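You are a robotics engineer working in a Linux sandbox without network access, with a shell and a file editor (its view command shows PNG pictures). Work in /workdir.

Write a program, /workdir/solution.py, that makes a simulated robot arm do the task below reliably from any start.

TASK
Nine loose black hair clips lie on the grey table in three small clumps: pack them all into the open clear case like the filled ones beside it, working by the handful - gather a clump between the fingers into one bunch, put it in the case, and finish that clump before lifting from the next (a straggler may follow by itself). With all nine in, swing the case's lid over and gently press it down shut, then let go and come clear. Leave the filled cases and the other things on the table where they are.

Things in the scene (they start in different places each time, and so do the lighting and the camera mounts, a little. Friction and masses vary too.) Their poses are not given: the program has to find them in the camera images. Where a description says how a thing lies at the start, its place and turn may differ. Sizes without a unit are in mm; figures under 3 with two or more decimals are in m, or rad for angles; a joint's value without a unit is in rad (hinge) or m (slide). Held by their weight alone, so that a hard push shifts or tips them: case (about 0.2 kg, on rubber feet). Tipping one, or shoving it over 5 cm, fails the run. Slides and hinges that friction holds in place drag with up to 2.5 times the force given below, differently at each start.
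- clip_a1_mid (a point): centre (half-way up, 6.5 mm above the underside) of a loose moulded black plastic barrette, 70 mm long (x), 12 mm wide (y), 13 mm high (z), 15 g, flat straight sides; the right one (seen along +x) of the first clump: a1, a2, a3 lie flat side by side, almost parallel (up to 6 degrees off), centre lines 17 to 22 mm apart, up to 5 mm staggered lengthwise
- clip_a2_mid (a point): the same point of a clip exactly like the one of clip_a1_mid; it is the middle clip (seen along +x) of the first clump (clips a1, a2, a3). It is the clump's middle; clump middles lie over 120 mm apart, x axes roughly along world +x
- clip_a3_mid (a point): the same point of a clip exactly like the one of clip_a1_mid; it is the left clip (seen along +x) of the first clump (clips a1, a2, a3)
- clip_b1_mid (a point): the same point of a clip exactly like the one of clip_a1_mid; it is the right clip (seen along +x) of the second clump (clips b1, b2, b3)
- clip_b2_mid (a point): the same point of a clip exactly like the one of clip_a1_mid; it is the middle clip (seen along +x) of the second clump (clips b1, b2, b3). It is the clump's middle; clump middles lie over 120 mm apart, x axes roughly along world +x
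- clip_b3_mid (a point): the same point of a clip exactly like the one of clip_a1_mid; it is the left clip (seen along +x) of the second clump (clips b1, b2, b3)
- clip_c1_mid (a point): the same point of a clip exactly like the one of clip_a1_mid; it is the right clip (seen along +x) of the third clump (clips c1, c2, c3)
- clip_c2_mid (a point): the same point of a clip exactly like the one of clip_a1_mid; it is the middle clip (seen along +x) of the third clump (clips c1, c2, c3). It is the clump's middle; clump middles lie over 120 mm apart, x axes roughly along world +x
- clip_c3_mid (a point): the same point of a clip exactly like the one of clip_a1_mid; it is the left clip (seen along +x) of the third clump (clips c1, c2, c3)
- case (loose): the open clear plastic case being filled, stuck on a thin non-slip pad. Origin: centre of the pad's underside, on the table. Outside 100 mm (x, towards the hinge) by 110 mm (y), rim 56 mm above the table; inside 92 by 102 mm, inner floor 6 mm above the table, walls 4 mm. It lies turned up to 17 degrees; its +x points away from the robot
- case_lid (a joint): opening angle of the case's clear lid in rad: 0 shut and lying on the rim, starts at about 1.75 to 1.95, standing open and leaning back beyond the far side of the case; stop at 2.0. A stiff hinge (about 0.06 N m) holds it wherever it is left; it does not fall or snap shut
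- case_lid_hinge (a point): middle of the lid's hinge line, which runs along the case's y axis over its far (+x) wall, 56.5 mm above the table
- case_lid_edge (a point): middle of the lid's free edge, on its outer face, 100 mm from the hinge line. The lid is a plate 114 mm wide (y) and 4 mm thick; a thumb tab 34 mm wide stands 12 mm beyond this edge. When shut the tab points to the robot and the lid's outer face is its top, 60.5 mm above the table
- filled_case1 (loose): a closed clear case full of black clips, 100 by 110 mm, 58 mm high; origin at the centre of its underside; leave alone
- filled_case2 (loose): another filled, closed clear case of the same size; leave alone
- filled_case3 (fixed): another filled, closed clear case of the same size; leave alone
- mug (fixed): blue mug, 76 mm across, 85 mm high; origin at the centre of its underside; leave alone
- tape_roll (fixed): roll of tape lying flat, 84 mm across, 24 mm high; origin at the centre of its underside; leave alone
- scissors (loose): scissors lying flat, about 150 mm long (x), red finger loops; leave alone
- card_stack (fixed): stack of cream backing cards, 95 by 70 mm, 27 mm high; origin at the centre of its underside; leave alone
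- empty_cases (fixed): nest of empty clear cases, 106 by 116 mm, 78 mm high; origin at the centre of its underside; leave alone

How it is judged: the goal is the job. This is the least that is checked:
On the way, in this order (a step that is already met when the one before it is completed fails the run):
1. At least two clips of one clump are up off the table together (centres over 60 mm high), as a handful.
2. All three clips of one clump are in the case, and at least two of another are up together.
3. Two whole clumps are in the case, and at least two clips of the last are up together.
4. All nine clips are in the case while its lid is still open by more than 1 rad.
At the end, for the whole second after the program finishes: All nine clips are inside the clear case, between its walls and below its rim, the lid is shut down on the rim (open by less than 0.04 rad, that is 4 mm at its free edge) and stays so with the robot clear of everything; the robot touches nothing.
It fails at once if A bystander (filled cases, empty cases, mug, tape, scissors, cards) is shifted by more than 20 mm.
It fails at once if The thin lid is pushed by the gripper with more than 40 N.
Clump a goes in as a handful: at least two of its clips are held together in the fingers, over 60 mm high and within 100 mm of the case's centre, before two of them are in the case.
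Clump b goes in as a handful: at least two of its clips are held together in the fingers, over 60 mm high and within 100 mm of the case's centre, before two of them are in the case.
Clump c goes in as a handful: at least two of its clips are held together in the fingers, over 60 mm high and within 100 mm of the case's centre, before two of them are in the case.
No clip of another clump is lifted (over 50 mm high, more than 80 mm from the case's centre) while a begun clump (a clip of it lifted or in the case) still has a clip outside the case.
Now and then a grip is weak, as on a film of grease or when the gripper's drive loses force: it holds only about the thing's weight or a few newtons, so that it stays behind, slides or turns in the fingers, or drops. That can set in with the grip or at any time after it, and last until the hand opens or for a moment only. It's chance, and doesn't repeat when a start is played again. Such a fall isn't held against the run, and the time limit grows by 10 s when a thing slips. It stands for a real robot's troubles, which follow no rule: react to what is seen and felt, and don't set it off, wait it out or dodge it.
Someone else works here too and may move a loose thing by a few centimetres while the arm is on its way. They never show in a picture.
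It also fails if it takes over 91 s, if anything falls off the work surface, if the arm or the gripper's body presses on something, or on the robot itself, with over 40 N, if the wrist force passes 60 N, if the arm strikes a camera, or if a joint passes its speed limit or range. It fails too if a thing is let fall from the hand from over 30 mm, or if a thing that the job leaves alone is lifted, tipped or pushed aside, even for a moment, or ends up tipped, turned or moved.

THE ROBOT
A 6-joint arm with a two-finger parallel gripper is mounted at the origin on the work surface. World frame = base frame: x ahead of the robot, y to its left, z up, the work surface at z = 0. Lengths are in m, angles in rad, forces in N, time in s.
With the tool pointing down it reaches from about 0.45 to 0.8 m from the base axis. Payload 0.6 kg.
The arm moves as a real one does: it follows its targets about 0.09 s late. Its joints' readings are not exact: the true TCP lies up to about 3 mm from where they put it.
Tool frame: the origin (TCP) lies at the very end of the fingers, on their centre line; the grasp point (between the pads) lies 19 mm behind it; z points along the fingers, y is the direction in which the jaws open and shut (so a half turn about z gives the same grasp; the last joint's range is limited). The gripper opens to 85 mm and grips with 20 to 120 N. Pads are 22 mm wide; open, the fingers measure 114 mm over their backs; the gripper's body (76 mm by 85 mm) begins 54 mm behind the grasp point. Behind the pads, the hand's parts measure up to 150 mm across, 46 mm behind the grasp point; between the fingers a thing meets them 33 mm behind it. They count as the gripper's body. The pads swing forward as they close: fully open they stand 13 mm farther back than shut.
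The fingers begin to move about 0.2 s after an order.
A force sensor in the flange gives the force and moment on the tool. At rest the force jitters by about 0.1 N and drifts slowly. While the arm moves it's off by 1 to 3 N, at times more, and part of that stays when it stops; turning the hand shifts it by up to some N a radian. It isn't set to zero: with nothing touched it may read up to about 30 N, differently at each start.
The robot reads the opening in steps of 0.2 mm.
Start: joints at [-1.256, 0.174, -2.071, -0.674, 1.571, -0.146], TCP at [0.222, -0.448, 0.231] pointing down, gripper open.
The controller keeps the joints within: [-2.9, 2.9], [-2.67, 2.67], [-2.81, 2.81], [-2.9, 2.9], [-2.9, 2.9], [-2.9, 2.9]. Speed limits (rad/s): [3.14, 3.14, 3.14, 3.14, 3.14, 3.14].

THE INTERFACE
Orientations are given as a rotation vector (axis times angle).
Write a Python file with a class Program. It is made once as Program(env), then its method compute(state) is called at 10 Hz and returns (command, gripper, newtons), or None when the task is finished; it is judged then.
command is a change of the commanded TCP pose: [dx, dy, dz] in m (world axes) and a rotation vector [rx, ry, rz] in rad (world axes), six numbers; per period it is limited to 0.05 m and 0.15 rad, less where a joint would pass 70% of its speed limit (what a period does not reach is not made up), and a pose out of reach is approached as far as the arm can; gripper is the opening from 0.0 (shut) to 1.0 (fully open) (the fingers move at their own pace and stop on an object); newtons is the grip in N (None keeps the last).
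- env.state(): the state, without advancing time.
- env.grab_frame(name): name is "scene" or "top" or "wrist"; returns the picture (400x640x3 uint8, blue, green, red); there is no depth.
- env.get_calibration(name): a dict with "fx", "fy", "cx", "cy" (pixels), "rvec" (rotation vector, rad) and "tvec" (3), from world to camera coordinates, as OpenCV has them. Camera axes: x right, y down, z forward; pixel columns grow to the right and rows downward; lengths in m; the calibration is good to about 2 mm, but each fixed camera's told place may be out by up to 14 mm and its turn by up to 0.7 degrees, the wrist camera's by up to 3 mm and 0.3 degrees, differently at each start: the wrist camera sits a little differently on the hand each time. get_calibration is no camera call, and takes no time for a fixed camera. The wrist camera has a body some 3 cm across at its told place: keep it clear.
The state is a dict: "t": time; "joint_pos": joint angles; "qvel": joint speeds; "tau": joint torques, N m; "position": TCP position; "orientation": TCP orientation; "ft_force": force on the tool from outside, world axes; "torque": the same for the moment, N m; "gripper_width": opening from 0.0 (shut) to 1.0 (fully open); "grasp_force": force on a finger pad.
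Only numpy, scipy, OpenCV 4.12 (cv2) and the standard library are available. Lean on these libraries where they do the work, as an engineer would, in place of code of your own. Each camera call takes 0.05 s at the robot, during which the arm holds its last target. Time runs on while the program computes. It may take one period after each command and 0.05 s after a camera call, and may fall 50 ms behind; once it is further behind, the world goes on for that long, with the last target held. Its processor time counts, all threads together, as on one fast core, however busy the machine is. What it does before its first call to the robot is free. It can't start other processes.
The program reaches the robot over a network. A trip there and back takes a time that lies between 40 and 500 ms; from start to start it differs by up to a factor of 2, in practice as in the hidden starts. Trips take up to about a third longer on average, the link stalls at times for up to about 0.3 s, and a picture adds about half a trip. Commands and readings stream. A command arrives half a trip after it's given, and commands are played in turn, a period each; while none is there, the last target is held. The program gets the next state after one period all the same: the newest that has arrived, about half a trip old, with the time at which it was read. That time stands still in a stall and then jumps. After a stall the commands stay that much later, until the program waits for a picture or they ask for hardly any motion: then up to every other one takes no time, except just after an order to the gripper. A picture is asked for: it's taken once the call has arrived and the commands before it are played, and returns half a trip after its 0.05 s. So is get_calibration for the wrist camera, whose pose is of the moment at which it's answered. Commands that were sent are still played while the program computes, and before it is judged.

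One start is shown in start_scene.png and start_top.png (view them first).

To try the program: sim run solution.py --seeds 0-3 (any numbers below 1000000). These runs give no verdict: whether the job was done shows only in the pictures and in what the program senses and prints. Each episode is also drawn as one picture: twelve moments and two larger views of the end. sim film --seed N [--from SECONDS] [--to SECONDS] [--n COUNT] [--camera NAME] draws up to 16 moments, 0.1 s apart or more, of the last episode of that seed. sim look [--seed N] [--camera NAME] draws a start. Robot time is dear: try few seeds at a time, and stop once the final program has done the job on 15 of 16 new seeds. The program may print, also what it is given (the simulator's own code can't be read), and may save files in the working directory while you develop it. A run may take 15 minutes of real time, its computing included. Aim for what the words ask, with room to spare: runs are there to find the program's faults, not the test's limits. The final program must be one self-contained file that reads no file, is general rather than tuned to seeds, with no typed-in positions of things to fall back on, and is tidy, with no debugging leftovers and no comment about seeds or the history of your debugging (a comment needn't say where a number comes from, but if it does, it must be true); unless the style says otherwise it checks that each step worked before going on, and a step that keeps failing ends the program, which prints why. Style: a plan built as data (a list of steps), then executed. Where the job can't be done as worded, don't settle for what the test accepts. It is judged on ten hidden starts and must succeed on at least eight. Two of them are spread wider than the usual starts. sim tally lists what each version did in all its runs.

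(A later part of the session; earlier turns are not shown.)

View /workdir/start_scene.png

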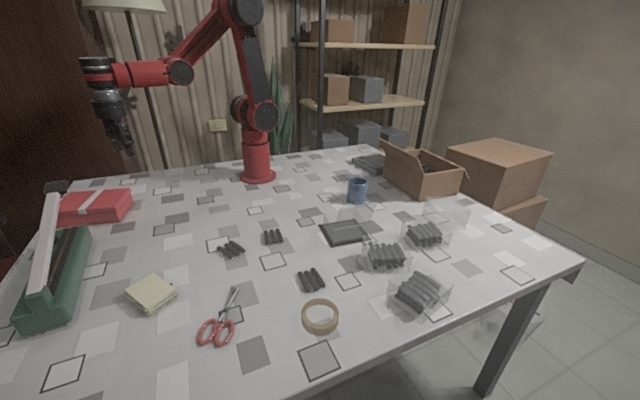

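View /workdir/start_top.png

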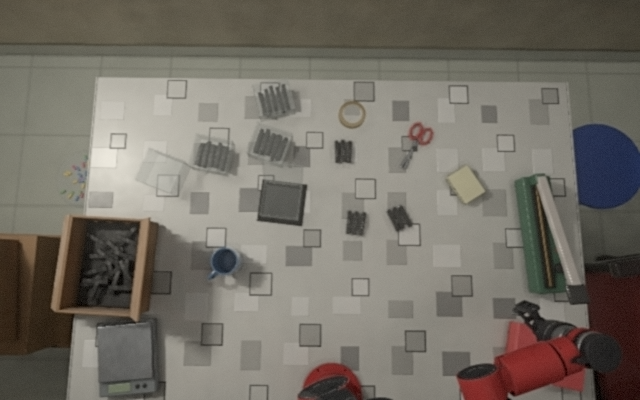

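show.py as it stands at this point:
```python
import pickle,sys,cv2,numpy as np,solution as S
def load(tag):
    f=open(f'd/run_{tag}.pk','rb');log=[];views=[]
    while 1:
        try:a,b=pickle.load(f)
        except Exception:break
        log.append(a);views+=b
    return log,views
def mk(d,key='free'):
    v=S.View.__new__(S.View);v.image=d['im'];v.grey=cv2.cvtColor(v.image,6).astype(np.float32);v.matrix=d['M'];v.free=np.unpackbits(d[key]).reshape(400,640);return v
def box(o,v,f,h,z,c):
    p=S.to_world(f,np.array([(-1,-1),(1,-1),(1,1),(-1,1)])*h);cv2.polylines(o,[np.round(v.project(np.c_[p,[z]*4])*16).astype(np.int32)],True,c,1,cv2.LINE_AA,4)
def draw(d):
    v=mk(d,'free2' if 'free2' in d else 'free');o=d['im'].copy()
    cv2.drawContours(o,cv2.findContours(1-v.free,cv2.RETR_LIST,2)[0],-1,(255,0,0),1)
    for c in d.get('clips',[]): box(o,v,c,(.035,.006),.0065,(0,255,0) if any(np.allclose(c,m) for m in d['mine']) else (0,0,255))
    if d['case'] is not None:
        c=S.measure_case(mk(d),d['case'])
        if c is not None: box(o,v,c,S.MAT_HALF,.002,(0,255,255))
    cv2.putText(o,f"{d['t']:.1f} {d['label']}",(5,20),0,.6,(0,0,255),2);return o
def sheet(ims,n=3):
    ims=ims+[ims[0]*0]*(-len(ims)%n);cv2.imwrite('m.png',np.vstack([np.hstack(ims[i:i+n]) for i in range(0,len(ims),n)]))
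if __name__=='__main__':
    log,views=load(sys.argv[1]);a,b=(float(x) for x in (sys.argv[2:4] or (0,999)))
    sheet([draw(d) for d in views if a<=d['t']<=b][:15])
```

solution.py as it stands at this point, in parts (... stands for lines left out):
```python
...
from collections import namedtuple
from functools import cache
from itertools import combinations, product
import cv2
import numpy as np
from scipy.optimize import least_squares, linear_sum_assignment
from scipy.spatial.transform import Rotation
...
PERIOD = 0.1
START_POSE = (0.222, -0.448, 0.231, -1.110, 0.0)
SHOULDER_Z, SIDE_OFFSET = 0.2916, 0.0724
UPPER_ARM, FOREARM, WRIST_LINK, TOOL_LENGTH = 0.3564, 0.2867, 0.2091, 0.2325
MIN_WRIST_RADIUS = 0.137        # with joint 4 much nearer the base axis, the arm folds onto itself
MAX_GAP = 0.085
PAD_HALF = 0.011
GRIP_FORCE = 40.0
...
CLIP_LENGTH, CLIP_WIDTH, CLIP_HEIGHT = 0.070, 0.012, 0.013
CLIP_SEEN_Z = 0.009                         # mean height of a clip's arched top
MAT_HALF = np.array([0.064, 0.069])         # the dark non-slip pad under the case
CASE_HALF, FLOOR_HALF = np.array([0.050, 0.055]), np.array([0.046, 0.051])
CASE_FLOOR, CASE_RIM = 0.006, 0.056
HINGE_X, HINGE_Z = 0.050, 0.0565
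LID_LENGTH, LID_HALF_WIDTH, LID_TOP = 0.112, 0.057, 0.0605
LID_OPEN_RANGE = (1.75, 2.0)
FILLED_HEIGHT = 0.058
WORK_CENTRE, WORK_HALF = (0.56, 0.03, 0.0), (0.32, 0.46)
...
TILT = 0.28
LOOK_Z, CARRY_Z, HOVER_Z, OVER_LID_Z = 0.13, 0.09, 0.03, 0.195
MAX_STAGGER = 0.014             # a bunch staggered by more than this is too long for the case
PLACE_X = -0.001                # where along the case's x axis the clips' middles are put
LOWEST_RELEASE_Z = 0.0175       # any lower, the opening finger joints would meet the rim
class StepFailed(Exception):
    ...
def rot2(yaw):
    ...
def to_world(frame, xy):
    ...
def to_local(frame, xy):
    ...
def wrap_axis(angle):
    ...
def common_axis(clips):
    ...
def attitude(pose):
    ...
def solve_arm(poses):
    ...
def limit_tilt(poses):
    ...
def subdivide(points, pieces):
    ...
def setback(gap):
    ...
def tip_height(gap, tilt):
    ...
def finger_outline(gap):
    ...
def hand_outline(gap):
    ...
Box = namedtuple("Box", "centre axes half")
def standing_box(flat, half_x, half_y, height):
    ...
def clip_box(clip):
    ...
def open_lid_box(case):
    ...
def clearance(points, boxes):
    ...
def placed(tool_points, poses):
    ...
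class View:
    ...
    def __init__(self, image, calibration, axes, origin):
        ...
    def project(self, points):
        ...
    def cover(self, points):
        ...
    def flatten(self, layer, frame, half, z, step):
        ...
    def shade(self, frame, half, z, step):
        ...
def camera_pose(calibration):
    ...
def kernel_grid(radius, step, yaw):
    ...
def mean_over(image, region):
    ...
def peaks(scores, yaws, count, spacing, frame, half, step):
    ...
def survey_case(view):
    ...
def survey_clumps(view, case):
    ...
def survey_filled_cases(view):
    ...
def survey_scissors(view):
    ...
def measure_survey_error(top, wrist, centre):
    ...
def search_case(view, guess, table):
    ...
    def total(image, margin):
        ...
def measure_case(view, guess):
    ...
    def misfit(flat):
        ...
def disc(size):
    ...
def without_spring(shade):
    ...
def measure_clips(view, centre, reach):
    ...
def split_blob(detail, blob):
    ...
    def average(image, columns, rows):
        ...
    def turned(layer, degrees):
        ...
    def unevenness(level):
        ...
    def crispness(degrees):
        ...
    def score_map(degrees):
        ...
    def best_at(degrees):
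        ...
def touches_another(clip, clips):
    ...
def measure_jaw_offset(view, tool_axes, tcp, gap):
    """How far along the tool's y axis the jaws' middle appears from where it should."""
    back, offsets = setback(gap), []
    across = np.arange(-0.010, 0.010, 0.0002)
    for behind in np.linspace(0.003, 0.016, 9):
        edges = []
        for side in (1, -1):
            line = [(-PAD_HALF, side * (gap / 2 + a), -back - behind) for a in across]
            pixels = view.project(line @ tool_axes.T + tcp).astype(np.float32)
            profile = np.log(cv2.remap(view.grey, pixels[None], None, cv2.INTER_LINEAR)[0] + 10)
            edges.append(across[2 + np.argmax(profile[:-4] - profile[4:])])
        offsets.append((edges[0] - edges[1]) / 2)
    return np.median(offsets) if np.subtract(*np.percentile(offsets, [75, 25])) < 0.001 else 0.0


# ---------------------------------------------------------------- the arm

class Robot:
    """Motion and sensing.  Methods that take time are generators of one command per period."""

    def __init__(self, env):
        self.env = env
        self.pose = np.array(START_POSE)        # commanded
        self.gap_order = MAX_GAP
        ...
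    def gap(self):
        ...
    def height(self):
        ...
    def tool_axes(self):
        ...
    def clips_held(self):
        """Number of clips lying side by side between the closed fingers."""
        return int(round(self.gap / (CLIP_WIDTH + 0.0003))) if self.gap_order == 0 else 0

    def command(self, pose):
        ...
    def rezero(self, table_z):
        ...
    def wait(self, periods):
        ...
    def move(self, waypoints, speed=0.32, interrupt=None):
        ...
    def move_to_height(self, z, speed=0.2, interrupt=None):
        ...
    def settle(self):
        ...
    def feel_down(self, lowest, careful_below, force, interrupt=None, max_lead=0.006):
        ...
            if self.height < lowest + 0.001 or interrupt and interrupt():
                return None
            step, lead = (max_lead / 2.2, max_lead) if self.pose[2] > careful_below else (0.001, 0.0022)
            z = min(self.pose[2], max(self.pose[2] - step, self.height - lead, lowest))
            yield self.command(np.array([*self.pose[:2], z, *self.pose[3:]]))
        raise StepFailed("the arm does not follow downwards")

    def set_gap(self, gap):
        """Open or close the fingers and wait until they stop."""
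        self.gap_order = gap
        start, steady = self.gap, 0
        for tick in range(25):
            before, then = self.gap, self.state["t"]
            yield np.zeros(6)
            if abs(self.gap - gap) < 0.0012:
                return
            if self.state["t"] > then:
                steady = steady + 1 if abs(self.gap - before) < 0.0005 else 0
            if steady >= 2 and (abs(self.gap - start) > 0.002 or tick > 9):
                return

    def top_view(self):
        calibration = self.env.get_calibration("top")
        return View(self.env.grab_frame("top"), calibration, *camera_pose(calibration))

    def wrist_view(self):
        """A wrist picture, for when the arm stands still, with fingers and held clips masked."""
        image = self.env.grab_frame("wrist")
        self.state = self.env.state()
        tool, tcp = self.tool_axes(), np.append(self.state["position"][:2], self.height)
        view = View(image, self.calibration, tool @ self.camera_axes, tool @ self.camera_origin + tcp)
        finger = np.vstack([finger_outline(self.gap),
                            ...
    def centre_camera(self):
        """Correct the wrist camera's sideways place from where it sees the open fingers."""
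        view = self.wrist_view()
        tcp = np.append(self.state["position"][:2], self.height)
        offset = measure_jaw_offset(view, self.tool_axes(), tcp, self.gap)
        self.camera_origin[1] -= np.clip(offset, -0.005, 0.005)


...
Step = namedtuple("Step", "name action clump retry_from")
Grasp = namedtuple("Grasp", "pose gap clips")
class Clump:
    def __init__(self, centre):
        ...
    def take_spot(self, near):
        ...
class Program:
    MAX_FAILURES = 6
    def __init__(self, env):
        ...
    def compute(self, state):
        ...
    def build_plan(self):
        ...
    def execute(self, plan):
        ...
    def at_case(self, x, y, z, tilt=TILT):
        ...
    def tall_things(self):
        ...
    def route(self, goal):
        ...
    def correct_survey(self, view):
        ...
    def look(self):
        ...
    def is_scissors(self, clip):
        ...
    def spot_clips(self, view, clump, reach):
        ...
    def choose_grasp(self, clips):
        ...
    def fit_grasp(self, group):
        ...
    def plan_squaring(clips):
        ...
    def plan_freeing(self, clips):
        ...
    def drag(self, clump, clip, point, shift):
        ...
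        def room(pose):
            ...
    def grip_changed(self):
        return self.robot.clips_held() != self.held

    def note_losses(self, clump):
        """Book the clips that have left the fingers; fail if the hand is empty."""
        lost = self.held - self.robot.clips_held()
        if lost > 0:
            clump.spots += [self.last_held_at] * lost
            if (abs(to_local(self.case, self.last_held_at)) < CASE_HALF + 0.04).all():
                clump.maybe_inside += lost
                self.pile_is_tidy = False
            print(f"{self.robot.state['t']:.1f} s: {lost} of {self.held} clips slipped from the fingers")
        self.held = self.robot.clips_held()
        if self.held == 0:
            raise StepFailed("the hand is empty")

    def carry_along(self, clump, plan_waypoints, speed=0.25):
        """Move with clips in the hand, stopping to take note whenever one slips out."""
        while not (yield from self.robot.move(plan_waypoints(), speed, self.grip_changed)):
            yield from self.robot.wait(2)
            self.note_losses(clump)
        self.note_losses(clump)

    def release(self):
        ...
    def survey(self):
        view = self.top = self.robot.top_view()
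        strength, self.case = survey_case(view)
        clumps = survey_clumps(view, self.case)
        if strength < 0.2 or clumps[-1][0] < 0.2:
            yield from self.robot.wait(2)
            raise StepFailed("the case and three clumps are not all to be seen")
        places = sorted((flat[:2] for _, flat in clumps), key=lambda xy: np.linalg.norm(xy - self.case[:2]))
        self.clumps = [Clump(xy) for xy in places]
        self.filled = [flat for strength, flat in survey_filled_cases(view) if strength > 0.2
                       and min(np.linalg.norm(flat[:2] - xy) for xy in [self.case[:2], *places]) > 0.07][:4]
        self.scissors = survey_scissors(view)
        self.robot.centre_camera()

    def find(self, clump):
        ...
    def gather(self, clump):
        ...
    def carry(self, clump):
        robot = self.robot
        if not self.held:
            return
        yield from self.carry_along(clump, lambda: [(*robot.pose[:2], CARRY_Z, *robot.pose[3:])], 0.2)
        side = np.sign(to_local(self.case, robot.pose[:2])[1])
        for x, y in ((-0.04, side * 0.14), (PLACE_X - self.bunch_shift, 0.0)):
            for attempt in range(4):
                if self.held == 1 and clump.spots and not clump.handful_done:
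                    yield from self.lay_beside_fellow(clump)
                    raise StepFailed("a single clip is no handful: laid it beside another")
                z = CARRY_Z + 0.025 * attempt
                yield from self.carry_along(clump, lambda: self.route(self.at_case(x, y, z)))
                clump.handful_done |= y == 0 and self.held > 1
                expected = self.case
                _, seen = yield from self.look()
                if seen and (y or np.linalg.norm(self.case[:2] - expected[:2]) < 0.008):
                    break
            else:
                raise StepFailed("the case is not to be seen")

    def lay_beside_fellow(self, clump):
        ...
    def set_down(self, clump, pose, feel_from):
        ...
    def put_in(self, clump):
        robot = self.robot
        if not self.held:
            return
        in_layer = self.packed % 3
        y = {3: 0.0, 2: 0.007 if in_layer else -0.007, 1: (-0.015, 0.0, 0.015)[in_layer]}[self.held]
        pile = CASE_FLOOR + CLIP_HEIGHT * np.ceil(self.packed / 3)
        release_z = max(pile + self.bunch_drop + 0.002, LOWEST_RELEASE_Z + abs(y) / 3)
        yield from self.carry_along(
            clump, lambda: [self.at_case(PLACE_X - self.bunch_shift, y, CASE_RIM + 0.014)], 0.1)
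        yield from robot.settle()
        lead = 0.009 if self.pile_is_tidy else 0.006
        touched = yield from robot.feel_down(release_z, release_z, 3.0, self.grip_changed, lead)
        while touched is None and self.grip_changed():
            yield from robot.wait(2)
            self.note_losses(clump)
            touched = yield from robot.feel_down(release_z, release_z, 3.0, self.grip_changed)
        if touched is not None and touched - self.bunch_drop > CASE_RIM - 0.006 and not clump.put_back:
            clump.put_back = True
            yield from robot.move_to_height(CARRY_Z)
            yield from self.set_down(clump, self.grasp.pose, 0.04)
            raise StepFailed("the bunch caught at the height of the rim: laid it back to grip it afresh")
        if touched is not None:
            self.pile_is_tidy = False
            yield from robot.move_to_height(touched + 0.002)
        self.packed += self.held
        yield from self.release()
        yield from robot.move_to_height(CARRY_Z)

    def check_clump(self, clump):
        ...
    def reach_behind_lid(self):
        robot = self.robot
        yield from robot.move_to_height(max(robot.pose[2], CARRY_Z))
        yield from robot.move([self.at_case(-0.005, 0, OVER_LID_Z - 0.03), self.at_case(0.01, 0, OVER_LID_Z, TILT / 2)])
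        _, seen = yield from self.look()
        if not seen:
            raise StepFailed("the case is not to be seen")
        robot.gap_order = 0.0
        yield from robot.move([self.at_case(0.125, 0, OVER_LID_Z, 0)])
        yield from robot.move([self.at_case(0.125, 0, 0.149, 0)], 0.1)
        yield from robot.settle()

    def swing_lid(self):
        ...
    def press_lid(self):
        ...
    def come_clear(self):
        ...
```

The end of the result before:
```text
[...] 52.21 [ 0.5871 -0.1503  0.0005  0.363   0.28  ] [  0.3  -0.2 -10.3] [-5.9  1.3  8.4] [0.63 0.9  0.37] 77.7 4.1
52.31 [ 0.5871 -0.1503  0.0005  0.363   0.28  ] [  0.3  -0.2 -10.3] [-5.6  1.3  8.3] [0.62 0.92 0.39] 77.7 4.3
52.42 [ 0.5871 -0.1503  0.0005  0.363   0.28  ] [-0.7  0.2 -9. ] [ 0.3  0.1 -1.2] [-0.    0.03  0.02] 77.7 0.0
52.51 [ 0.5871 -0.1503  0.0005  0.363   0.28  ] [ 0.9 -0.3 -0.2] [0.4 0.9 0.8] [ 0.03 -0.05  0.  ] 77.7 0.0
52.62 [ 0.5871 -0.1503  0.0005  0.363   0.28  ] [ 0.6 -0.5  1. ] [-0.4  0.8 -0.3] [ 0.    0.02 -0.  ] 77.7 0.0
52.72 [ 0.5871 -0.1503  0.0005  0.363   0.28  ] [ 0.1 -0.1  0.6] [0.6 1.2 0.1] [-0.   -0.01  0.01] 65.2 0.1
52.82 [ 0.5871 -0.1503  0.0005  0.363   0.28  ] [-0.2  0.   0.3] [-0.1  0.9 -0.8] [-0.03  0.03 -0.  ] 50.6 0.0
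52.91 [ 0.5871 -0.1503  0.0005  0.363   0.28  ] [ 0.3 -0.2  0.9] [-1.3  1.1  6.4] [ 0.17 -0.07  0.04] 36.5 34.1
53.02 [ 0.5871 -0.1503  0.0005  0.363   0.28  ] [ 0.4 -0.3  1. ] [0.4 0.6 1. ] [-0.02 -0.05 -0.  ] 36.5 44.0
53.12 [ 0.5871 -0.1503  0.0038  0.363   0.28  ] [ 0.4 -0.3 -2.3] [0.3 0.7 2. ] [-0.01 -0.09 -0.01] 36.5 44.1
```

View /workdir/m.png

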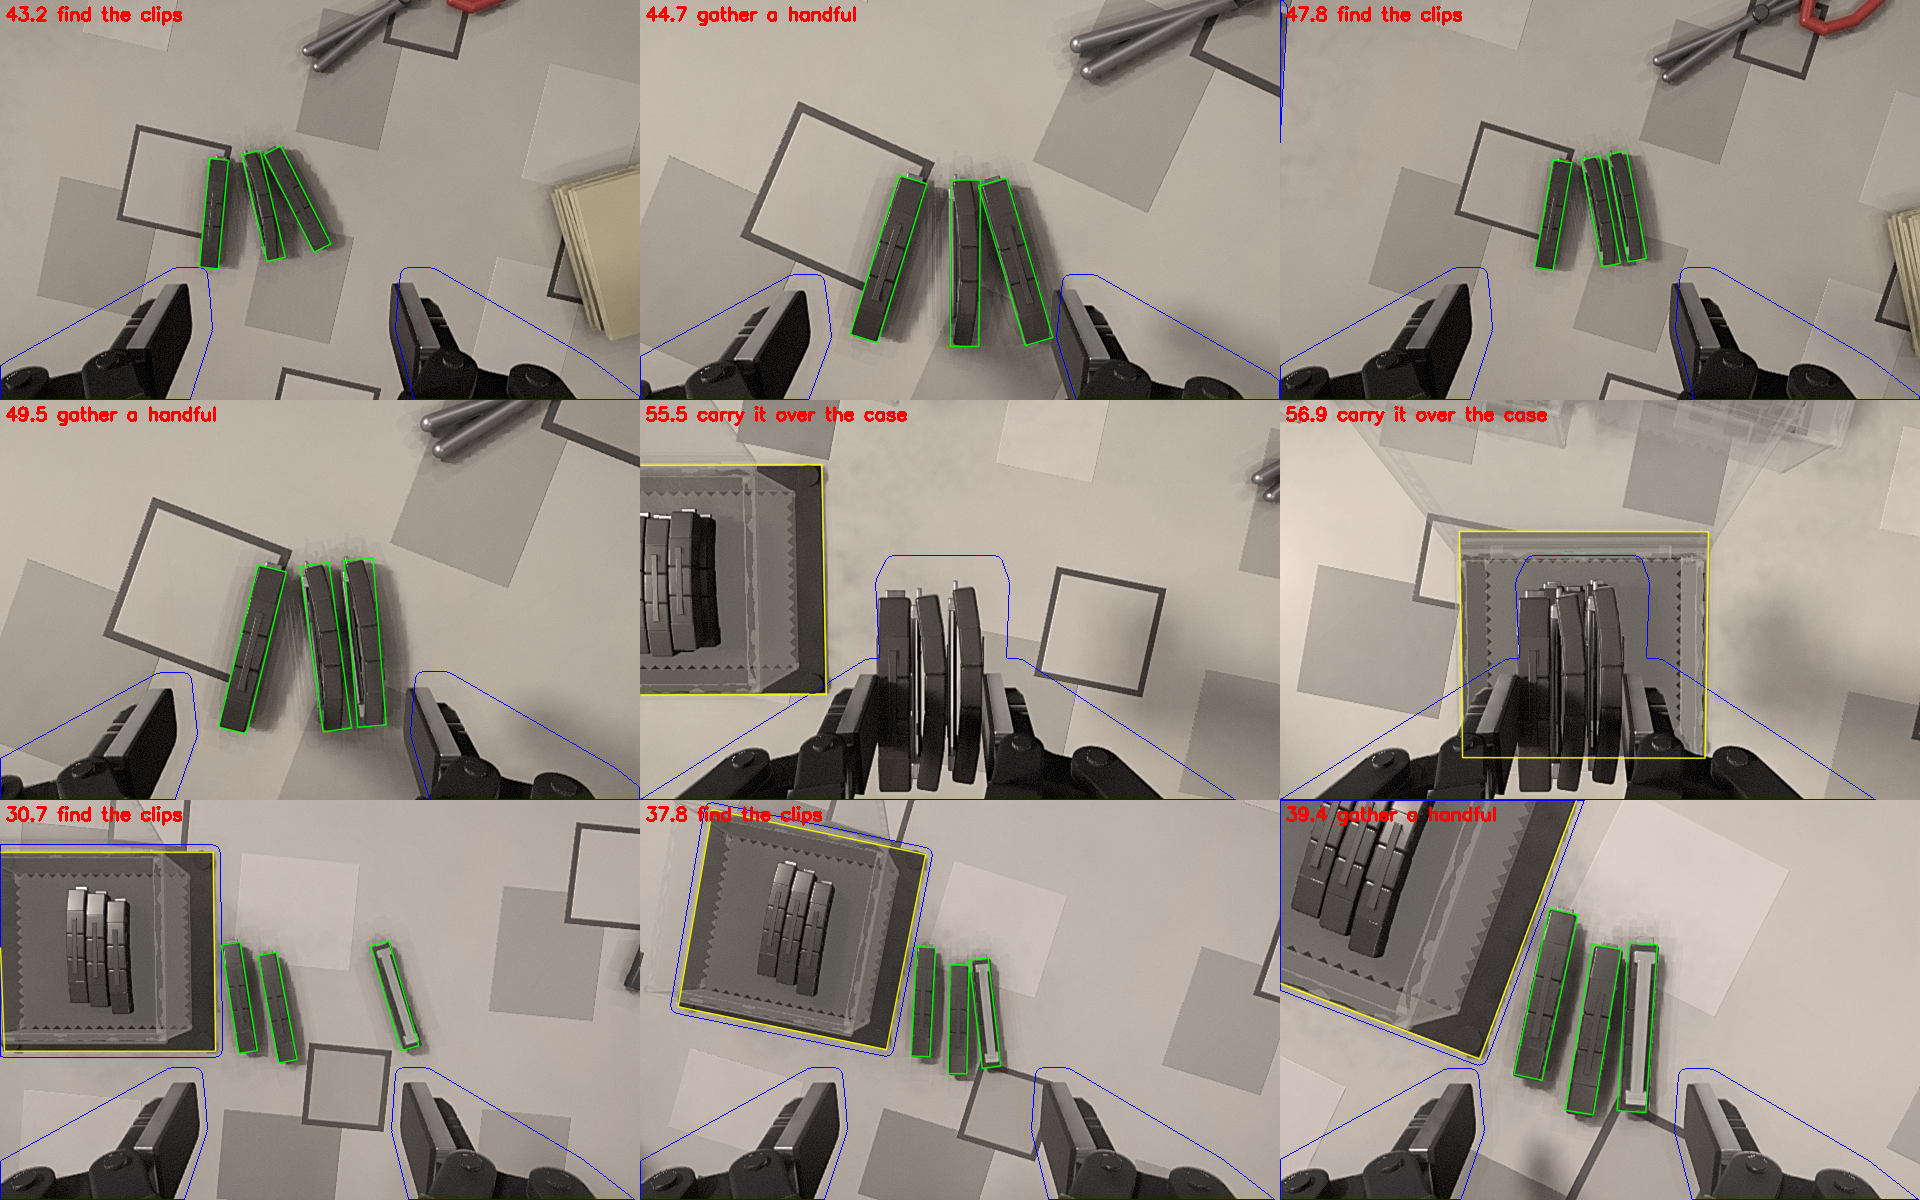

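```bash
cd /workdir; cat > t7.py <<'E'
from show import *
import glob
for f in sorted(glob.glob('d/run_*')):
  tag=f[6:-3];log,views=load(tag);r=[]
  for d in views:
    st=d['st']
    if st['gripper_width']<.7: continue
    tz=min(log,key=lambda l:abs(l[0]['t']-d['t']+.2))[3]
    r.append(S.measure_jaw_offset(mk(d),S.Rotation.from_rotvec(st['orientation']).as_matrix(),st['position']-[0,0,tz],st['gripper_width']*.085))
  print(tag,np.round(np.array(r[:12],float)*1e3,1))
E
python3 t7.py; python3 - <<'E'
from show import *
sheet([load(t)[1][0]['im'] for t in (3109,7059,5821)])
E
```

View /workdir/m.png

```text
1919 [1.1 0.1 0.  0.1 0.1 0.1 0. ]
3030 [-1.1  0.1  0.1  3.8  0.1  0.   3.1]
3098 [0.9 0.  0.1 0.  0.1 0.  0.1]
3109 [ 3.2 -4.9 -1.3 -4.9  0.  -4.9 -1.7 -4.9  0.  -4.9 -0.9]
3762 [0.5 0.  0.  0.  0.  0.  0. ]
4062 [0.7 0.  0.1 0.1 0.1 0.1 0.  0.  0.  0.  0.  0. ]
4287 [ 1.3  0.   0.   0.  -0.1  0.   0. ]
4716 [1.7 0.1 0.  4.3 0.  3.9 0.1]
5097 [ 0.  -0.7 -0.7 -0.7 -0.7 -0.7 -0.8  3.  -0.6 -0.8 -0.7 -0.7]
5207 [-0.3 -0.1 -0.1  0.   0.  -0.1  0. ]
5739 [0.5 0.  3.8 0.  3.6 0.  0. ]
5821 [ 0.  -0.6 -0.6 -0.6  0.  -0.6  0. ]
6440 [-2.7  0.  -0.1 -0.1 -0.1 -0.1  0.  -0.1  0.  -0.1 -0.1 -1.3]
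6496 [ 0.8 -0.1  0.   0.  -0.8 -0.1  0. ]
6846 [ 3.  -4.9  0.  -4.9 -4.9 -4.9 -4.9 -4.9 -4.9 -4.9 -4.9 -4.9]
6984 [0.9 0.  0.  0.1 0.1 0.  0.2 0.1 0. ]
7002 [-0.4  0.   0.   0.   0.   0.   0.   0.   0.  -0.1]
7059 [ 1.5  0.  -0.1  0.   0.   0.  -0.1 -0.1  0.  -0.1]
7159 [1.2 0.  0.  0.1 0.  0.  0.  0.  0.  0.  0.  0. ]
7961 [-1.9  0.   0.   0.   0.  -0.1  0. ]
8260 [-0.5  0.   0.   0.   0.   0.   0. ]
```

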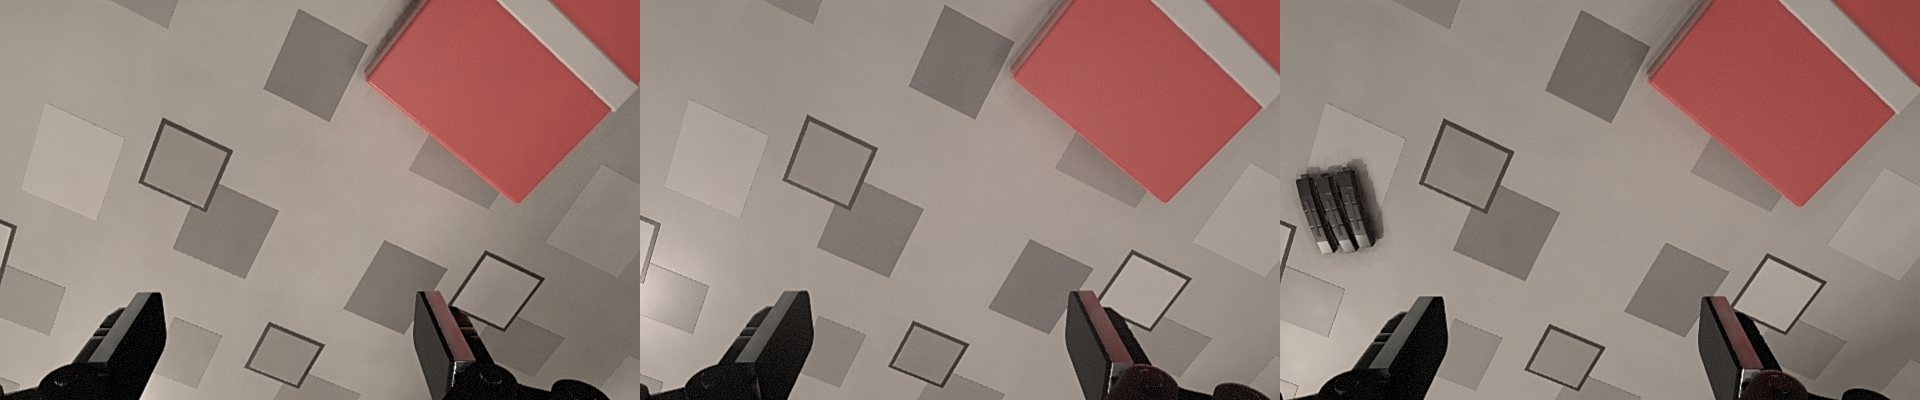

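```bash
cd /workdir; python3 - <<'E'
s=open('solution.py').read()
def rep(a,b):
    global s
    assert s.count(a)==1,(s.count(a),a)
    s=s.replace(a,b)
def span(a,b,new):
    global s
    i=s.index(a);j=s.index(b,i);s=s[:i]+new+s[j:]
span("    back, offsets = setback(gap), []","\n\n# ---------------------------------------------------------------- the arm",'''    across, edges = np.arange(-0.006, 0.006, 0.0002), []
    for side in (1, -1):
        lines = [[(-PAD_HALF, side * (gap / 2 + a), -setback(gap) - behind) for a in across]
                 for behind in np.linspace(0.003, 0.016, 9)]
        pixels = view.project(lines @ tool_axes.T + tcp).astype(np.float32)
        profile = np.median(cv2.remap(view.grey, pixels, None, cv2.INTER_LINEAR), 0)
        edges.append(across[3 + np.argmax(profile[:-6] - profile[6:])])
    return (edges[0] - edges[1]) / 2 if abs(edges[0] + edges[1]) < 0.003 else 0.0
''')
rep("np.clip(offset, -0.005, 0.005)","offset")
rep("""        offset = measure_jaw_offset(view, self.tool_axes(), tcp, self.gap)
        self.camera_origin[1] -= offset""","""        self.camera_origin[1] -= measure_jaw_offset(view, self.tool_axes(), tcp, self.gap)""")
rep("if self.gap_order == 0 else 0","if self.gap_order == 0 and self.state[\"grasp_force\"] > 0.01 else 0")
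rep("""        return int(round(self.gap / (CLIP_WIDTH + 0.0003))) if self.gap_order == 0 and self.state["grasp_force"] > 0.01 else 0""",
"""        pinching = self.gap_order == 0 and self.state["grasp_force"] > 0.01
        return round(self.gap / CLIP_WIDTH) if pinching else 0""")
span("    def set_gap(","    def top_view",'''    def set_gap(self, gap):
        """Open or close the fingers and wait until they stop."""
        self.gap_order, start = gap, self.gap
        for _ in range(10):
            yield np.zeros(6)
            if abs(self.gap - start) > 0.001:
                break
        yield from self.fingers_at_rest()

    def fingers_at_rest(self):
        steady = 0
        for _ in range(20):
            if steady >= 2 or abs(self.gap - self.gap_order) < 0.0012:
                return
            before, then = self.gap, self.state["t"]
            yield np.zeros(6)
            if self.state["t"] > then:
                steady = steady + 1 if abs(self.gap - before) < 0.0005 else 0

''')
rep("""        lost = self.held - self.robot.clips_held()
        if lost > 0:""","""        if not self.grip_changed():
            return
        yield from self.robot.fingers_at_rest()
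        lost = self.held - self.robot.clips_held()
        if lost > 0:""")
rep("""            print(f"{self.robot.state['t']:.1f} s: {lost} of {self.held} clips slipped from the fingers")
        self.held = self.robot.clips_held()
""","""            print(f"{self.robot.state['t']:.1f} s: {lost} of {self.held} clips slipped from the fingers")
            self.held -= lost
""")
rep("return self.robot.clips_held() != self.held","return self.robot.clips_held() < self.held")
rep("""            yield from self.robot.wait(2)
            self.note_losses(clump)
        self.note_losses(clump)
""","""            yield from self.note_losses(clump)
        yield from self.note_losses(clump)
""")
rep("""            yield from robot.wait(2)
            self.note_losses(clump)
""","""            yield from self.note_losses(clump)
""")
rep("""        if touched is not None and touched - self.bunch_drop > CASE_RIM - 0.006 and not clump.put_back:
""","""        too_high = min(release_z + 0.012, CASE_RIM - 0.006) if self.pile_is_tidy else CASE_RIM - 0.006
        if touched is not None and touched > too_high and not clump.put_back:
""")
rep("the bunch caught at the height of the rim: laid","the bunch caught on something too soon: laid")
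rep("""                _, seen = yield from self.look()
                if seen and (y or""","""                _, seen = yield from self.look()
                yield from self.note_losses(clump)
                if seen and (y or""")
open('solution.py','w').write(s)
E
python3 t7.py; sed -n '/^class Clump/,$p' solution.py
```

```text
1919 [1.1 0.  0.1 0.1 0.  0.2 0. ]
3030 [-1.   0.1  0.1  0.1  0.1  0.1  0.2]
3098 [0.9 0.1 0.1 0.1 0.2 0.1 0.1]
3109 [-1.6 -4.8 -4.9 -4.9 -4.9 -4.9 -4.8 -4.9 -4.9 -4.9 -4.9]
3762 [0.6 0.  0.  0.  0.  0.  0. ]
4062 [ 0.7  0.1  0.1  0.   0.1 -0.1  0.1  0.1  0.1  0.1  0.1 -0.2]
4287 [ 1.3 -0.1  0.1  0.  -1.2  0.  -0.1]
4716 [1.8 0.  0.2 0.2 0.1 0.  0. ]
5097 [-0.8 -0.7 -0.7 -0.7 -0.7 -0.7 -0.7 -0.6 -0.5 -0.7 -0.7 -0.7]
5207 [-0.3  0.  -0.1  0.   0.   0.  -0.1]
5739 [0.6 2.1 0.  0.  0.2 0.1 0.1]
5821 [-0.5 -0.5 -0.4 -0.4 -0.4 -0.6 -0.5]
6440 [-2.9  0.2 -0.1 -0.1  0.   0.  -0.1 -0.1  0.   0.  -0.1 -1.3]
6496 [ 0.8  0.   0.   0.   0.   0.  -0.1]
6846 [-1.8 -4.9 -5.  -4.9 -4.9 -4.8 -4.9 -4.9 -4.9 -4.9 -4.9 -4.9]
6984 [0.9 0.1 0.  0.1 0.  0.1 0.  0.  0.1]
7002 [-0.4 -0.1  0.   0.   0.   0.  -0.1  0.   0.   0. ]
7059 [ 1.5  0.   0.   0.3  0.  -0.1 -0.1  0.  -0.1 -0.1]
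7159 [ 1.2  0.   0.   0.   0.1 -0.1  0.   0.   0.  -0.1  0.1  0.1]
7961 [-1.8  0.1  0.   0.   0.   0.   0. ]
8260 [-0.5 -0.1  0.   0.1  0.1  0.   0. ]
class Clump:
    def __init__(self, centre):
        self.spots = [np.array(centre)] * 3     # where the clips still on the table are thought to be
        self.maybe_inside = 0                   # clips that fell from the hand over the case
        self.handful_done = False
        self.drags, self.put_back, self.miscounted = 0, False, False

    def take_spot(self, near):
        del self.spots[int(np.argmin([np.linalg.norm(spot - near[:2]) for spot in self.spots]))]


class Program:
    MAX_FAILURES = 6

    def __init__(self, env):
        self.robot = Robot(env)
        self.top, self.case = None, None
        self.clumps, self.filled, self.scissors = [], [], None
        self.clips_in_view, self.grasp = [], None
        self.held, self.packed, self.last_held_at = 0, 0, None
        self.bunch_shift, self.bunch_drop = 0.0, 0.0    # how far the held clips lie ahead of and below the TCP
        self.table_known, self.pile_is_tidy = False, True
        self.commands = self.execute(self.build_plan())

    def compute(self, state):
        self.robot.state = state
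        if state["grasp_force"] > 1 and not self.grip_changed():
            self.last_held_at = np.array(state["position"][:2])
        command = next(self.commands, None)
        if command is None:
            return None
        return command, self.robot.gap_order / MAX_GAP, GRIP_FORCE

    def build_plan(self):
        plan = [Step("survey the table", self.survey, None, 0)]
        for clump in range(3):
            first = len(plan)
            plan += [Step("find the clips", self.find, clump, first),
                     Step("gather a handful", self.gather, clump, first),
                     Step("carry it over the case", self.carry, clump, first),
                     Step("put it in", self.put_in, clump, first),
                     Step("see that the clump is finished", self.check_clump, clump, first)]
        first = len(plan)
        return plan + [Step("get behind the lid", self.reach_behind_lid, None, first),
                       Step("swing the lid over", self.swing_lid, None, first),
                       Step("press the lid shut", self.press_lid, None, first),
                       Step("come clear", self.come_clear, None, first)]

    def execute(self, plan):
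        """Run the steps in turn; one that fails sends the plan back to where it can be tried anew."""
        index, failures = 0, [0] * len(plan)
        while index < len(plan):
            step = plan[index]
            label = step.name if step.clump is None else f"clump {step.clump + 1}: {step.name}"
            try:
                yield from step.action() if step.clump is None else step.action(self.clumps[step.clump])
                index += 1
            except StepFailed as reason:
                failures[index] += 1
                print(f"{self.robot.state['t']:.1f} s, {label}: {reason}")
                if failures[index] >= self.MAX_FAILURES:
                    print(f"Giving up: '{label}' keeps failing.")
                    yield from self.come_clear()
                    return
                index = step.retry_from
        print(f"{self.robot.state['t']:.1f} s: {self.packed} clips packed and the lid shut.")

    # ---- helpers

    def at_case(self, x, y, z, tilt=TILT):
        """A hand pose given in the case's frame."""
        return np.array([*to_world(self.case, (x, y)), z, self.case[2], tilt])

    def tall_things(self):
        return ([standing_box(self.case, *CASE_HALF, CASE_RIM), open_lid_box(self.case)]
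                + [standing_box(flat, *CASE_HALF, FILLED_HEIGHT) for flat in self.filled])

    def route(self, goal):
        """Waypoints to a pose, around the open lid if it is in the way."""
        start = self.robot.pose
        ends = to_local(self.case, [start[:2], goal[:2]])
        side = np.sign(ends[abs(ends[:, 1]).argmax(), 1])
        z = max(start[2], goal[2])
        front, back = self.at_case(-0.01, side * 0.14, z), self.at_case(0.16, side * 0.15, z)
        around = [front, back] if ends[0, 0] < ends[1, 0] else [back, front]
        options = [[goal], [front, goal], [back, goal], around + [goal]]
        outline = np.vstack([hand_outline(max(self.robot.gap, self.robot.gap_order)),
                             list(product((-0.04, 0.04), (-0.02, 0.02), (0.0,)))])
        lid = [open_lid_box(self.case)]
        room = [clearance(placed(outline, subdivide([start, *way], 10)[3:-3]), lid) for way in options]
        return options[int(np.argmax(np.minimum(room, min(0.02, max(room) - 0.003))))]

    def correct_survey(self, view):
        """Shift all that the top camera saw onto the wrist camera's more exact view."""
        error = measure_survey_error(self.top, view, self.robot.pose[:2] + (0.04, 0))
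        self.top = None
        for flat in [self.case, *self.filled]:
            flat[:2] += error
        for clump in self.clumps:
            clump.spots = [spot + error for spot in clump.spots]
        if self.scissors is not None:
            self.scissors = self.scissors + error

    def look(self):
        """Stand still, take a wrist picture and keep the case's pose up to date from it."""
        yield from self.robot.settle()
        view = self.robot.wrist_view()
        if self.top is not None:
            self.correct_survey(view)
        case = measure_case(view, self.case)
        if case is not None:
            self.case = case
        return view, case is not None

    def is_scissors(self, clip):
        if self.scissors is None:
            return False
        along, across = abs(to_local(clip, self.scissors))
        return along < 0.11 and across < 0.03

    def spot_clips(self, view, clump, reach):
        """Poses of this clump's clips in a wrist view, told from the other clumps' by their places."""
        corners = np.array(list(product((-1, 1), repeat=2)))
        for flat, half, top in [(self.case, MAT_HALF, 0.002), *[(f, CASE_HALF * 0.8, 0.05) for f in self.filled]]:
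            view.cover(np.array([(*xy, z) for xy in to_world(flat, corners * half) for z in (0, top)]))
        clips = [clip for clip in measure_clips(view, np.mean(clump.spots, 0), reach)
                 if not self.is_scissors(clip)]
        owners = [(other, i) for other in self.clumps for i in range(len(other.spots))]
        gate = np.array([reach + 0.02 if other is clump else 0.06 for other, _ in owners])
        pairs = []
        while clips:
            distance = np.array([[np.linalg.norm(clip[:2] - other.spots[i]) for other, i in owners] for clip in clips])
            gain = np.where(distance < gate, 0.1 - distance ** 2, 0)
            pairs = [pair for pair in zip(*linear_sum_assignment(gain, maximize=True)) if gain[pair] > 0]
            surplus = set(range(len(clips))) - {row for row, _ in pairs}
            doubtful = [i for i, clip in enumerate(clips) if touches_another(clip, clips)]
            if not surplus or not doubtful or max(doubtful) < min(surplus):
                break
            del clips[max(doubtful)]            # one too many: the least clear is a neighbour's shadow
        self.clips_in_view = clips
        mine = []
        for row, col in pairs:
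            if owners[col][0] is clump:
                clump.spots[owners[col][1]] = clips[row][:2]
                mine.append(clips[row])
        return mine

    def choose_grasp(self, clips):
        """The grasp that gathers the most clips with room for the hand, or None."""
        for count in range(len(clips), 0, -1):
            fits = [self.fit_grasp(group) for group in combinations(clips, count)]
            fits = [fit for fit in fits if fit]
            if fits:
                return min(fits, key=lambda fit: fit[0])[1]
        return None

    def fit_grasp(self, group):
        """(cost, grasp) for closing the fingers on these clips together, or None."""
        clips = np.array(group)
        axis = common_axis(clips)
        if axis is None or np.ptp(clips[:, :2] @ rot2(axis)[:, 0]) > MAX_STAGGER:
            return None
        axis = min((axis - np.pi, axis, axis + np.pi), key=lambda a: abs(a - self.robot.pose[3] / 4))
        others = [clip_box(clip) for clip in self.clips_in_view if not any(clip is member for member in group)]
        tall = [box for box in self.tall_things() if np.linalg.norm(box.centre[:2] - clips[0, :2]) < 0.22]
        options = sorted((abs(shift) / 0.012 + abs(turn) / 0.15 + (0.014 - sum(spare)) / 0.004 + (TILT - tilt) / 0.07,
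                          shift, turn, spare, tilt)
                         for shift, turn, spare, tilt in product(
                             (0, 0.005, -0.006, -0.012), (0, -0.15, 0.15),
                             product((0.007, 0.0035), repeat=2), (TILT, TILT / 2)))
        best = None
        for cost, shift, turn, spare, tilt in options:
            if best and cost >= best[0]:
                break
            frame = np.array([*clips[:, :2].mean(0), axis + turn])
            along, across = to_local(frame, clips[:, :2]).T
            skew = wrap_axis(clips[:, 2] - frame[2])
            across = across + (shift - along) * np.tan(skew)
            half = CLIP_WIDTH / 2 / np.cos(skew) + 0.014 * abs(np.tan(skew))
            low, high = (across - half).min() - spare[0], (across + half).max() + spare[1]
            if high - low > MAX_GAP:
                continue
            pose = np.array([*to_world(frame, (shift, (low + high) / 2)), -tip_height(high - low, tilt), frame[2], tilt])
            points = placed(hand_outline(high - low), pose)
            tight_tall = 0.008 - clearance(points + np.array([[[0, 0, 0]], [[0, 0, 0.04]]]), tall)
            tight_clips = 0.004 - clearance(points, others)
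            if tight_tall < 0.010 and tight_clips < 0.003:
                cost += (max(tight_tall, 0) + max(tight_clips, 0)) / 0.001
                if not best or cost < best[0]:
                    best = cost, Grasp(limit_tilt(pose)[0], high - low, clips)
        return best

    @staticmethod
    def plan_squaring(clips):
        """(clip, where to press it, shift) that brings a stray clip into line with the rest, or None."""
        clips = np.array(clips)
        axis = common_axis(clips)
        if axis is None or len(clips) < 2:
            return None
        local = clips[:, :2] @ rot2(axis)
        excess = np.maximum(abs(local - np.median(local, 0)) - (0.003, 0.02), 0)
        stray = np.linalg.norm(excess, axis=1).argmax()
        rest = np.delete(local, stray, 0) - local[stray]
        beside = rest[abs(rest[:, 1]).argmin(), 1]
        shift = np.array([rest[:, 0].mean(), beside - np.clip(beside, -0.018, 0.018)])
        if abs(beside) < 0.010 or not 0.008 < np.linalg.norm(shift) < 0.1:
            return None
        press = np.array([-np.clip(shift[0], -0.012, 0.012) if shift[1] == 0 else 0, 0])
        return clips[stray], clips[stray, :2] + rot2(axis) @ press, rot2(axis) @ shift

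    def plan_freeing(self, clips):
        """The same for making room for the fingers: away from a wall, or else out of a tangle."""
        for clip in clips:
            for flat in [self.case, *self.filled]:
                local = to_local(flat, clip[:2])
                away = rot2(flat[2]) @ (local - np.clip(local, -CASE_HALF, CASE_HALF))
                distance = np.linalg.norm(away)
                if 0.015 < distance < 0.055:
                    return clip, clip[:2], away * (0.085 / distance - 1)
        top, forward = clips[0], rot2(clips[0][2])[:, 0]
        ahead = (top[:2] - np.mean(clips, 0)[:2]) @ forward
        return top, top[:2], forward * (0.06 if ahead > 0 else -0.06)

    def drag(self, clump, clip, point, shift):
        """Slide a clip over the table under the tips of the shut fingers."""
        robot = self.robot
        outline, tall = hand_outline(0), self.tall_things()

        def room(pose):
            return clearance(placed(outline, [pose, pose + (*shift, 0, 0, 0)]), tall)

        pose = max((np.array([*point, CLIP_HEIGHT, clip[2] + turn, tilt])
                    for tilt in (0, TILT) for turn in (0, np.pi / 2, -np.pi / 2) if abs(clip[2] + turn) < 2),
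                   key=lambda option: min(room(option), 0.008))
        if room(pose) < 0.002:
            raise StepFailed("there is no room for the fingers")
        robot.gap_order = 0.0
        yield from robot.move([(*point, z, *pose[3:]) for z in (CARRY_Z, 0.032)], 0.2)
        yield from robot.settle()
        unloaded = robot.state["ft_force"]
        touched = yield from robot.feel_down(0.004, CLIP_HEIGHT + 0.001, 3.0, max_lead=0.005)
        if touched is None:
            raise StepFailed("the fingers missed the clip")
        yield from robot.move_to_height(touched - 0.0006)
        yield from robot.move([robot.pose + (*shift, 0, 0, 0)], 0.05,
                              lambda: np.linalg.norm(robot.state["ft_force"] - unloaded) > 25)
        yield from robot.wait(1)
        clump.take_spot(clip)
        clump.spots.append(clip[:2] + shift)

    def grip_changed(self):
        return self.robot.clips_held() < self.held

    def note_losses(self, clump):
        """Book the clips that have left the fingers; fail if the hand is empty."""
        if not self.grip_changed():
            return
        yield from self.robot.fingers_at_rest()
        lost = self.held - self.robot.clips_held()
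        if lost > 0:
            clump.spots += [self.last_held_at] * lost
            if (abs(to_local(self.case, self.last_held_at)) < CASE_HALF + 0.04).all():
                clump.maybe_inside += lost
                self.pile_is_tidy = False
            print(f"{self.robot.state['t']:.1f} s: {lost} of {self.held} clips slipped from the fingers")
            self.held -= lost
        if self.held == 0:
            raise StepFailed("the hand is empty")

    def carry_along(self, clump, plan_waypoints, speed=0.25):
        """Move with clips in the hand, stopping to take note whenever one slips out."""
        while not (yield from self.robot.move(plan_waypoints(), speed, self.grip_changed)):
            yield from self.note_losses(clump)
        yield from self.note_losses(clump)

    def release(self):
        """Open just enough to let go."""
        held_gap = self.robot.gap
        yield from self.robot.set_gap(held_gap + 0.006)
        if self.robot.gap < held_gap + 0.002:
            raise StepFailed("the fingers do not open")
        self.held = 0
        yield from self.robot.wait(1)

    # ---- steps

    def survey(self):
        view = self.top = self.robot.top_view()
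        strength, self.case = survey_case(view)
        clumps = survey_clumps(view, self.case)
        if strength < 0.2 or clumps[-1][0] < 0.2:
            yield from self.robot.wait(2)
            raise StepFailed("the case and three clumps are not all to be seen")
        places = sorted((flat[:2] for _, flat in clumps), key=lambda xy: np.linalg.norm(xy - self.case[:2]))
        self.clumps = [Clump(xy) for xy in places]
        self.filled = [flat for strength, flat in survey_filled_cases(view) if strength > 0.2
                       and min(np.linalg.norm(flat[:2] - xy) for xy in [self.case[:2], *places]) > 0.07][:4]
        self.scissors = survey_scissors(view)
        self.robot.centre_camera()

    def find(self, clump):
        robot = self.robot
        if self.held:
            return
        if robot.pose[2] < CARRY_Z - 0.005:
            yield from robot.move_to_height(CARRY_Z)
        robot.gap_order = 0.07
        for z, reach in ((LOOK_Z, 0.09), (0.21, 0.16)):
            yaw = 0.0 if self.grasp is None else np.clip(robot.pose[3], -0.3, 0.3)
            yield from robot.move(self.route(np.array([*(np.mean(clump.spots, 0) - (0.02, 0)), z, yaw, TILT])))
            view, _ = yield from self.look()
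            clips = self.spot_clips(view, clump, reach)
            if len(clips) == len(clump.spots):
                break
        missing = len(clump.spots) - len(clips)
        if 0 < missing <= clump.maybe_inside:
            print(f"{robot.state['t']:.1f} s: {missing} fell over the case and are not outside it: counted as in")
            self.packed += missing
            clump.maybe_inside -= missing
            clump.spots = [clip[:2] for clip in clips]
        elif not clips:
            raise StepFailed("none is to be seen")
        self.grasp = self.choose_grasp(clips)
        if not clips or self.grasp and len(self.grasp.clips) == len(clips):
            return
        drag = self.plan_squaring(clips) or (self.grasp is None and self.plan_freeing(clips))
        if drag and (clump.drags < 3 or self.grasp is None):
            clump.drags += 1
            yield from self.drag(clump, *drag)
            raise StepFailed("they could not be gathered as they lay: slid one along the table")

    def gather(self, clump):
        robot = self.robot
        if self.held or self.grasp is None:
            return
        neighbours = [clip for clip in self.clips_in_view if not (self.grasp.clips == clip).all(1).any()]
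        for _ in range(3):
            aimed = self.grasp
            robot.gap_order = aimed.gap
            viewpoint = to_world(aimed.pose[[0, 1, 3]], (-0.012, 0))
            above, hover = (np.array([*viewpoint, z, *aimed.pose[3:]]) for z in (CARRY_Z - 0.02, HOVER_Z))
            yield from robot.move([above, hover] if robot.pose[2] > above[2] else [hover], 0.2)
            view, _ = yield from self.look()
            clips = self.spot_clips(view, clump, 0.08)
            self.clips_in_view += [old for old in neighbours
                                   if all(np.linalg.norm(old[:2] - new[:2]) > 0.008 for new in self.clips_in_view)]
            self.grasp = self.choose_grasp(clips)
            if self.grasp is None or len(self.grasp.clips) < len(aimed.clips):
                raise StepFailed("the clips are no longer as they were seen")
            if np.linalg.norm(self.grasp.pose[:2] - aimed.pose[:2]) < 0.012:
                break
        pose, gap, clips = self.grasp
        robot.gap_order = gap
        yield from robot.move([(*pose[:2], 0.018 - tip_height(gap, pose[4]), *pose[3:])], 0.1)
        yield from robot.settle()

        on_table = -tip_height(robot.gap, robot.pose[4])
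        doubt = 0.003 if self.table_known else 0.006
        touched = yield from robot.feel_down(on_table - 0.007, on_table + doubt, 3.0)
        if touched is None or touched > on_table + doubt:
            raise StepFailed("the fingertips did not land on the table")
        robot.rezero(robot.table_z + touched - on_table)
        self.table_known = True
        grip_z = 0.0012 - tip_height(len(clips) * CLIP_WIDTH, robot.pose[4])
        yield robot.command(np.array([*robot.pose[:2], grip_z, *robot.pose[3:]]))
        yield from robot.set_gap(0.0)
        closed_to, count = robot.gap, robot.clips_held()
        side_by_side = 0 < count <= len(clump.spots) and abs(closed_to - count * CLIP_WIDTH) < 0.004
        if not side_by_side or count != len(clips) and not clump.miscounted:
            clump.miscounted = True
            yield from robot.set_gap(min(closed_to + 0.012, gap))
            raise StepFailed(f"the fingers closed to {closed_to * 1000:.0f} mm on what looked like {len(clips)}")
        self.held, self.last_held_at = count, robot.pose[:2].copy()
        for _ in range(count):
            clump.take_spot(robot.pose)
        along = to_local(robot.pose[[0, 1, 3]], clips[:, :2])[:, 0]
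        self.bunch_shift, self.bunch_drop = (along.min() + along.max()) / 2, grip_z
        yield from self.carry_along(clump, lambda: [(*pose[:2], HOVER_Z, *pose[3:])], 0.1)

    def carry(self, clump):
        robot = self.robot
        if not self.held:
            return
        yield from self.carry_along(clump, lambda: [(*robot.pose[:2], CARRY_Z, *robot.pose[3:])], 0.2)
        side = np.sign(to_local(self.case, robot.pose[:2])[1])
        for x, y in ((-0.04, side * 0.14), (PLACE_X - self.bunch_shift, 0.0)):
            for attempt in range(4):
                if self.held == 1 and clump.spots and not clump.handful_done:
                    yield from self.lay_beside_fellow(clump)
                    raise StepFailed("a single clip is no handful: laid it beside another")
                z = CARRY_Z + 0.025 * attempt
                yield from self.carry_along(clump, lambda: self.route(self.at_case(x, y, z)))
                clump.handful_done |= y == 0 and self.held > 1
                expected = self.case
                _, seen = yield from self.look()
                yield from self.note_losses(clump)
                if seen and (y or np.linalg.norm(self.case[:2] - expected[:2]) < 0.008):
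                    break
            else:
                raise StepFailed("the case is not to be seen")

    def lay_beside_fellow(self, clump):
        """Set the one clip in the hand down beside another of its clump, to take both together."""
        robot = self.robot
        target = np.array([*(np.mean(clump.spots, 0) - (0.05, 0)), LOOK_Z, 0.0, TILT])
        yield from self.carry_along(clump, lambda: self.route(target))
        view, _ = yield from self.look()
        fellows = self.spot_clips(view, clump, 0.13)
        lying = [clip_box(clip) for clip in self.clips_in_view]
        outline = np.vstack([hand_outline(0.02), list(product((-0.036, -0.018, 0.018, 0.036), (-0.007, 0.007), (0.0,)))])
        poses = [np.array([*to_world(clip, (-self.bunch_shift, y)), self.bunch_drop, clip[2], TILT])
                 for clip in fellows for y in (-0.03, 0.03, -0.04, 0.04)] or [np.array([*target[:2], self.bunch_drop, 0, TILT])]
        pose = max(poses, key=lambda p: min(clearance(placed(outline, p), lying + self.tall_things()), 0.005))
        yield from self.set_down(clump, pose, 0.025)

    def set_down(self, clump, pose, feel_from):
        """Lay what the hand holds on the table."""
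        robot = self.robot
        above, low = (np.array([*pose[:2], z, *pose[3:]]) for z in (CARRY_Z, feel_from))
        yield from self.carry_along(clump, lambda: self.route(above) + [low], 0.2)
        yield from robot.settle()
        touched = yield from robot.feel_down(self.bunch_drop + 0.001, self.bunch_drop + 0.002, 3.0)
        if touched is not None:
            yield from robot.move_to_height(touched + 0.002)
        clump.spots += [pose[:2]] * self.held
        yield from self.release()

    def put_in(self, clump):
        robot = self.robot
        if not self.held:
            return
        in_layer = self.packed % 3
        y = {3: 0.0, 2: 0.007 if in_layer else -0.007, 1: (-0.015, 0.0, 0.015)[in_layer]}[self.held]
        pile = CASE_FLOOR + CLIP_HEIGHT * np.ceil(self.packed / 3)
        release_z = max(pile + self.bunch_drop + 0.002, LOWEST_RELEASE_Z + abs(y) / 3)
        yield from self.carry_along(
            clump, lambda: [self.at_case(PLACE_X - self.bunch_shift, y, CASE_RIM + 0.014)], 0.1)
        yield from robot.settle()
        lead = 0.009 if self.pile_is_tidy else 0.006
        touched = yield from robot.feel_down(release_z, release_z, 3.0, self.grip_changed, lead)
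        while touched is None and self.grip_changed():
            yield from self.note_losses(clump)
            touched = yield from robot.feel_down(release_z, release_z, 3.0, self.grip_changed)
        too_high = min(release_z + 0.012, CASE_RIM - 0.006) if self.pile_is_tidy else CASE_RIM - 0.006
        if touched is not None and touched > too_high and not clump.put_back:
            clump.put_back = True
            yield from robot.move_to_height(CARRY_Z)
            yield from self.set_down(clump, self.grasp.pose, 0.04)
            raise StepFailed("the bunch caught on something too soon: laid it back to grip it afresh")
        if touched is not None:
            self.pile_is_tidy = False
            yield from robot.move_to_height(touched + 0.002)
        self.packed += self.held
        yield from self.release()
        yield from robot.move_to_height(CARRY_Z)

    def check_clump(self, clump):
        yield from ()
        if clump.spots:
            raise StepFailed(f"{len(clump.spots)} of its clips are not yet in the case")

    def reach_behind_lid(self):
        robot = self.robot
        yield from robot.move_to_height(max(robot.pose[2], CARRY_Z))
        yield from robot.move([self.at_case(-0.005, 0, OVER_LID_Z - 0.03), self.at_case(0.01, 0, OVER_LID_Z, TILT / 2)])
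        _, seen = yield from self.look()
        if not seen:
            raise StepFailed("the case is not to be seen")
        robot.gap_order = 0.0
        yield from robot.move([self.at_case(0.125, 0, OVER_LID_Z, 0)])
        yield from robot.move([self.at_case(0.125, 0, 0.149, 0)], 0.1)
        yield from robot.settle()

    def swing_lid(self):
        """Push the lid over with the shut fingers.

        They spiral in towards the hinge, so that their friction holds the light case down.
        """
        robot = self.robot
        angles = np.radians(np.linspace(90, 18, 13))
        radii = np.interp(angles, np.radians([55, 90]), [0.080, 0.091])
        path = [self.at_case(HINGE_X + PAD_HALF - r * np.cos(a), 0, HINGE_Z + r * np.sin(a), 0)
                for a, r in zip(angles, radii)]
        unloaded = robot.state["ft_force"]
        if not (yield from robot.move(path, 0.06, lambda: np.linalg.norm(robot.state["ft_force"] - unloaded) > 12)):
            raise StepFailed("the lid resists")
        yield from robot.settle()

    def press_lid(self):
        robot = self.robot
        shut = LID_TOP - tip_height(0, 0)
        touched = yield from robot.feel_down(shut - 0.006, shut + 0.003, 5.0)
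        if touched is None:
            raise StepFailed("the fingers met no lid")
        if touched > shut + 0.002:
            raise StepFailed(f"the lid stops {(touched - shut) * 1000:.0f} mm short")

    def come_clear(self):
        yield from self.robot.move_to_height(max(self.robot.pose[2], OVER_LID_Z))
        yield from self.robot.settle()
```

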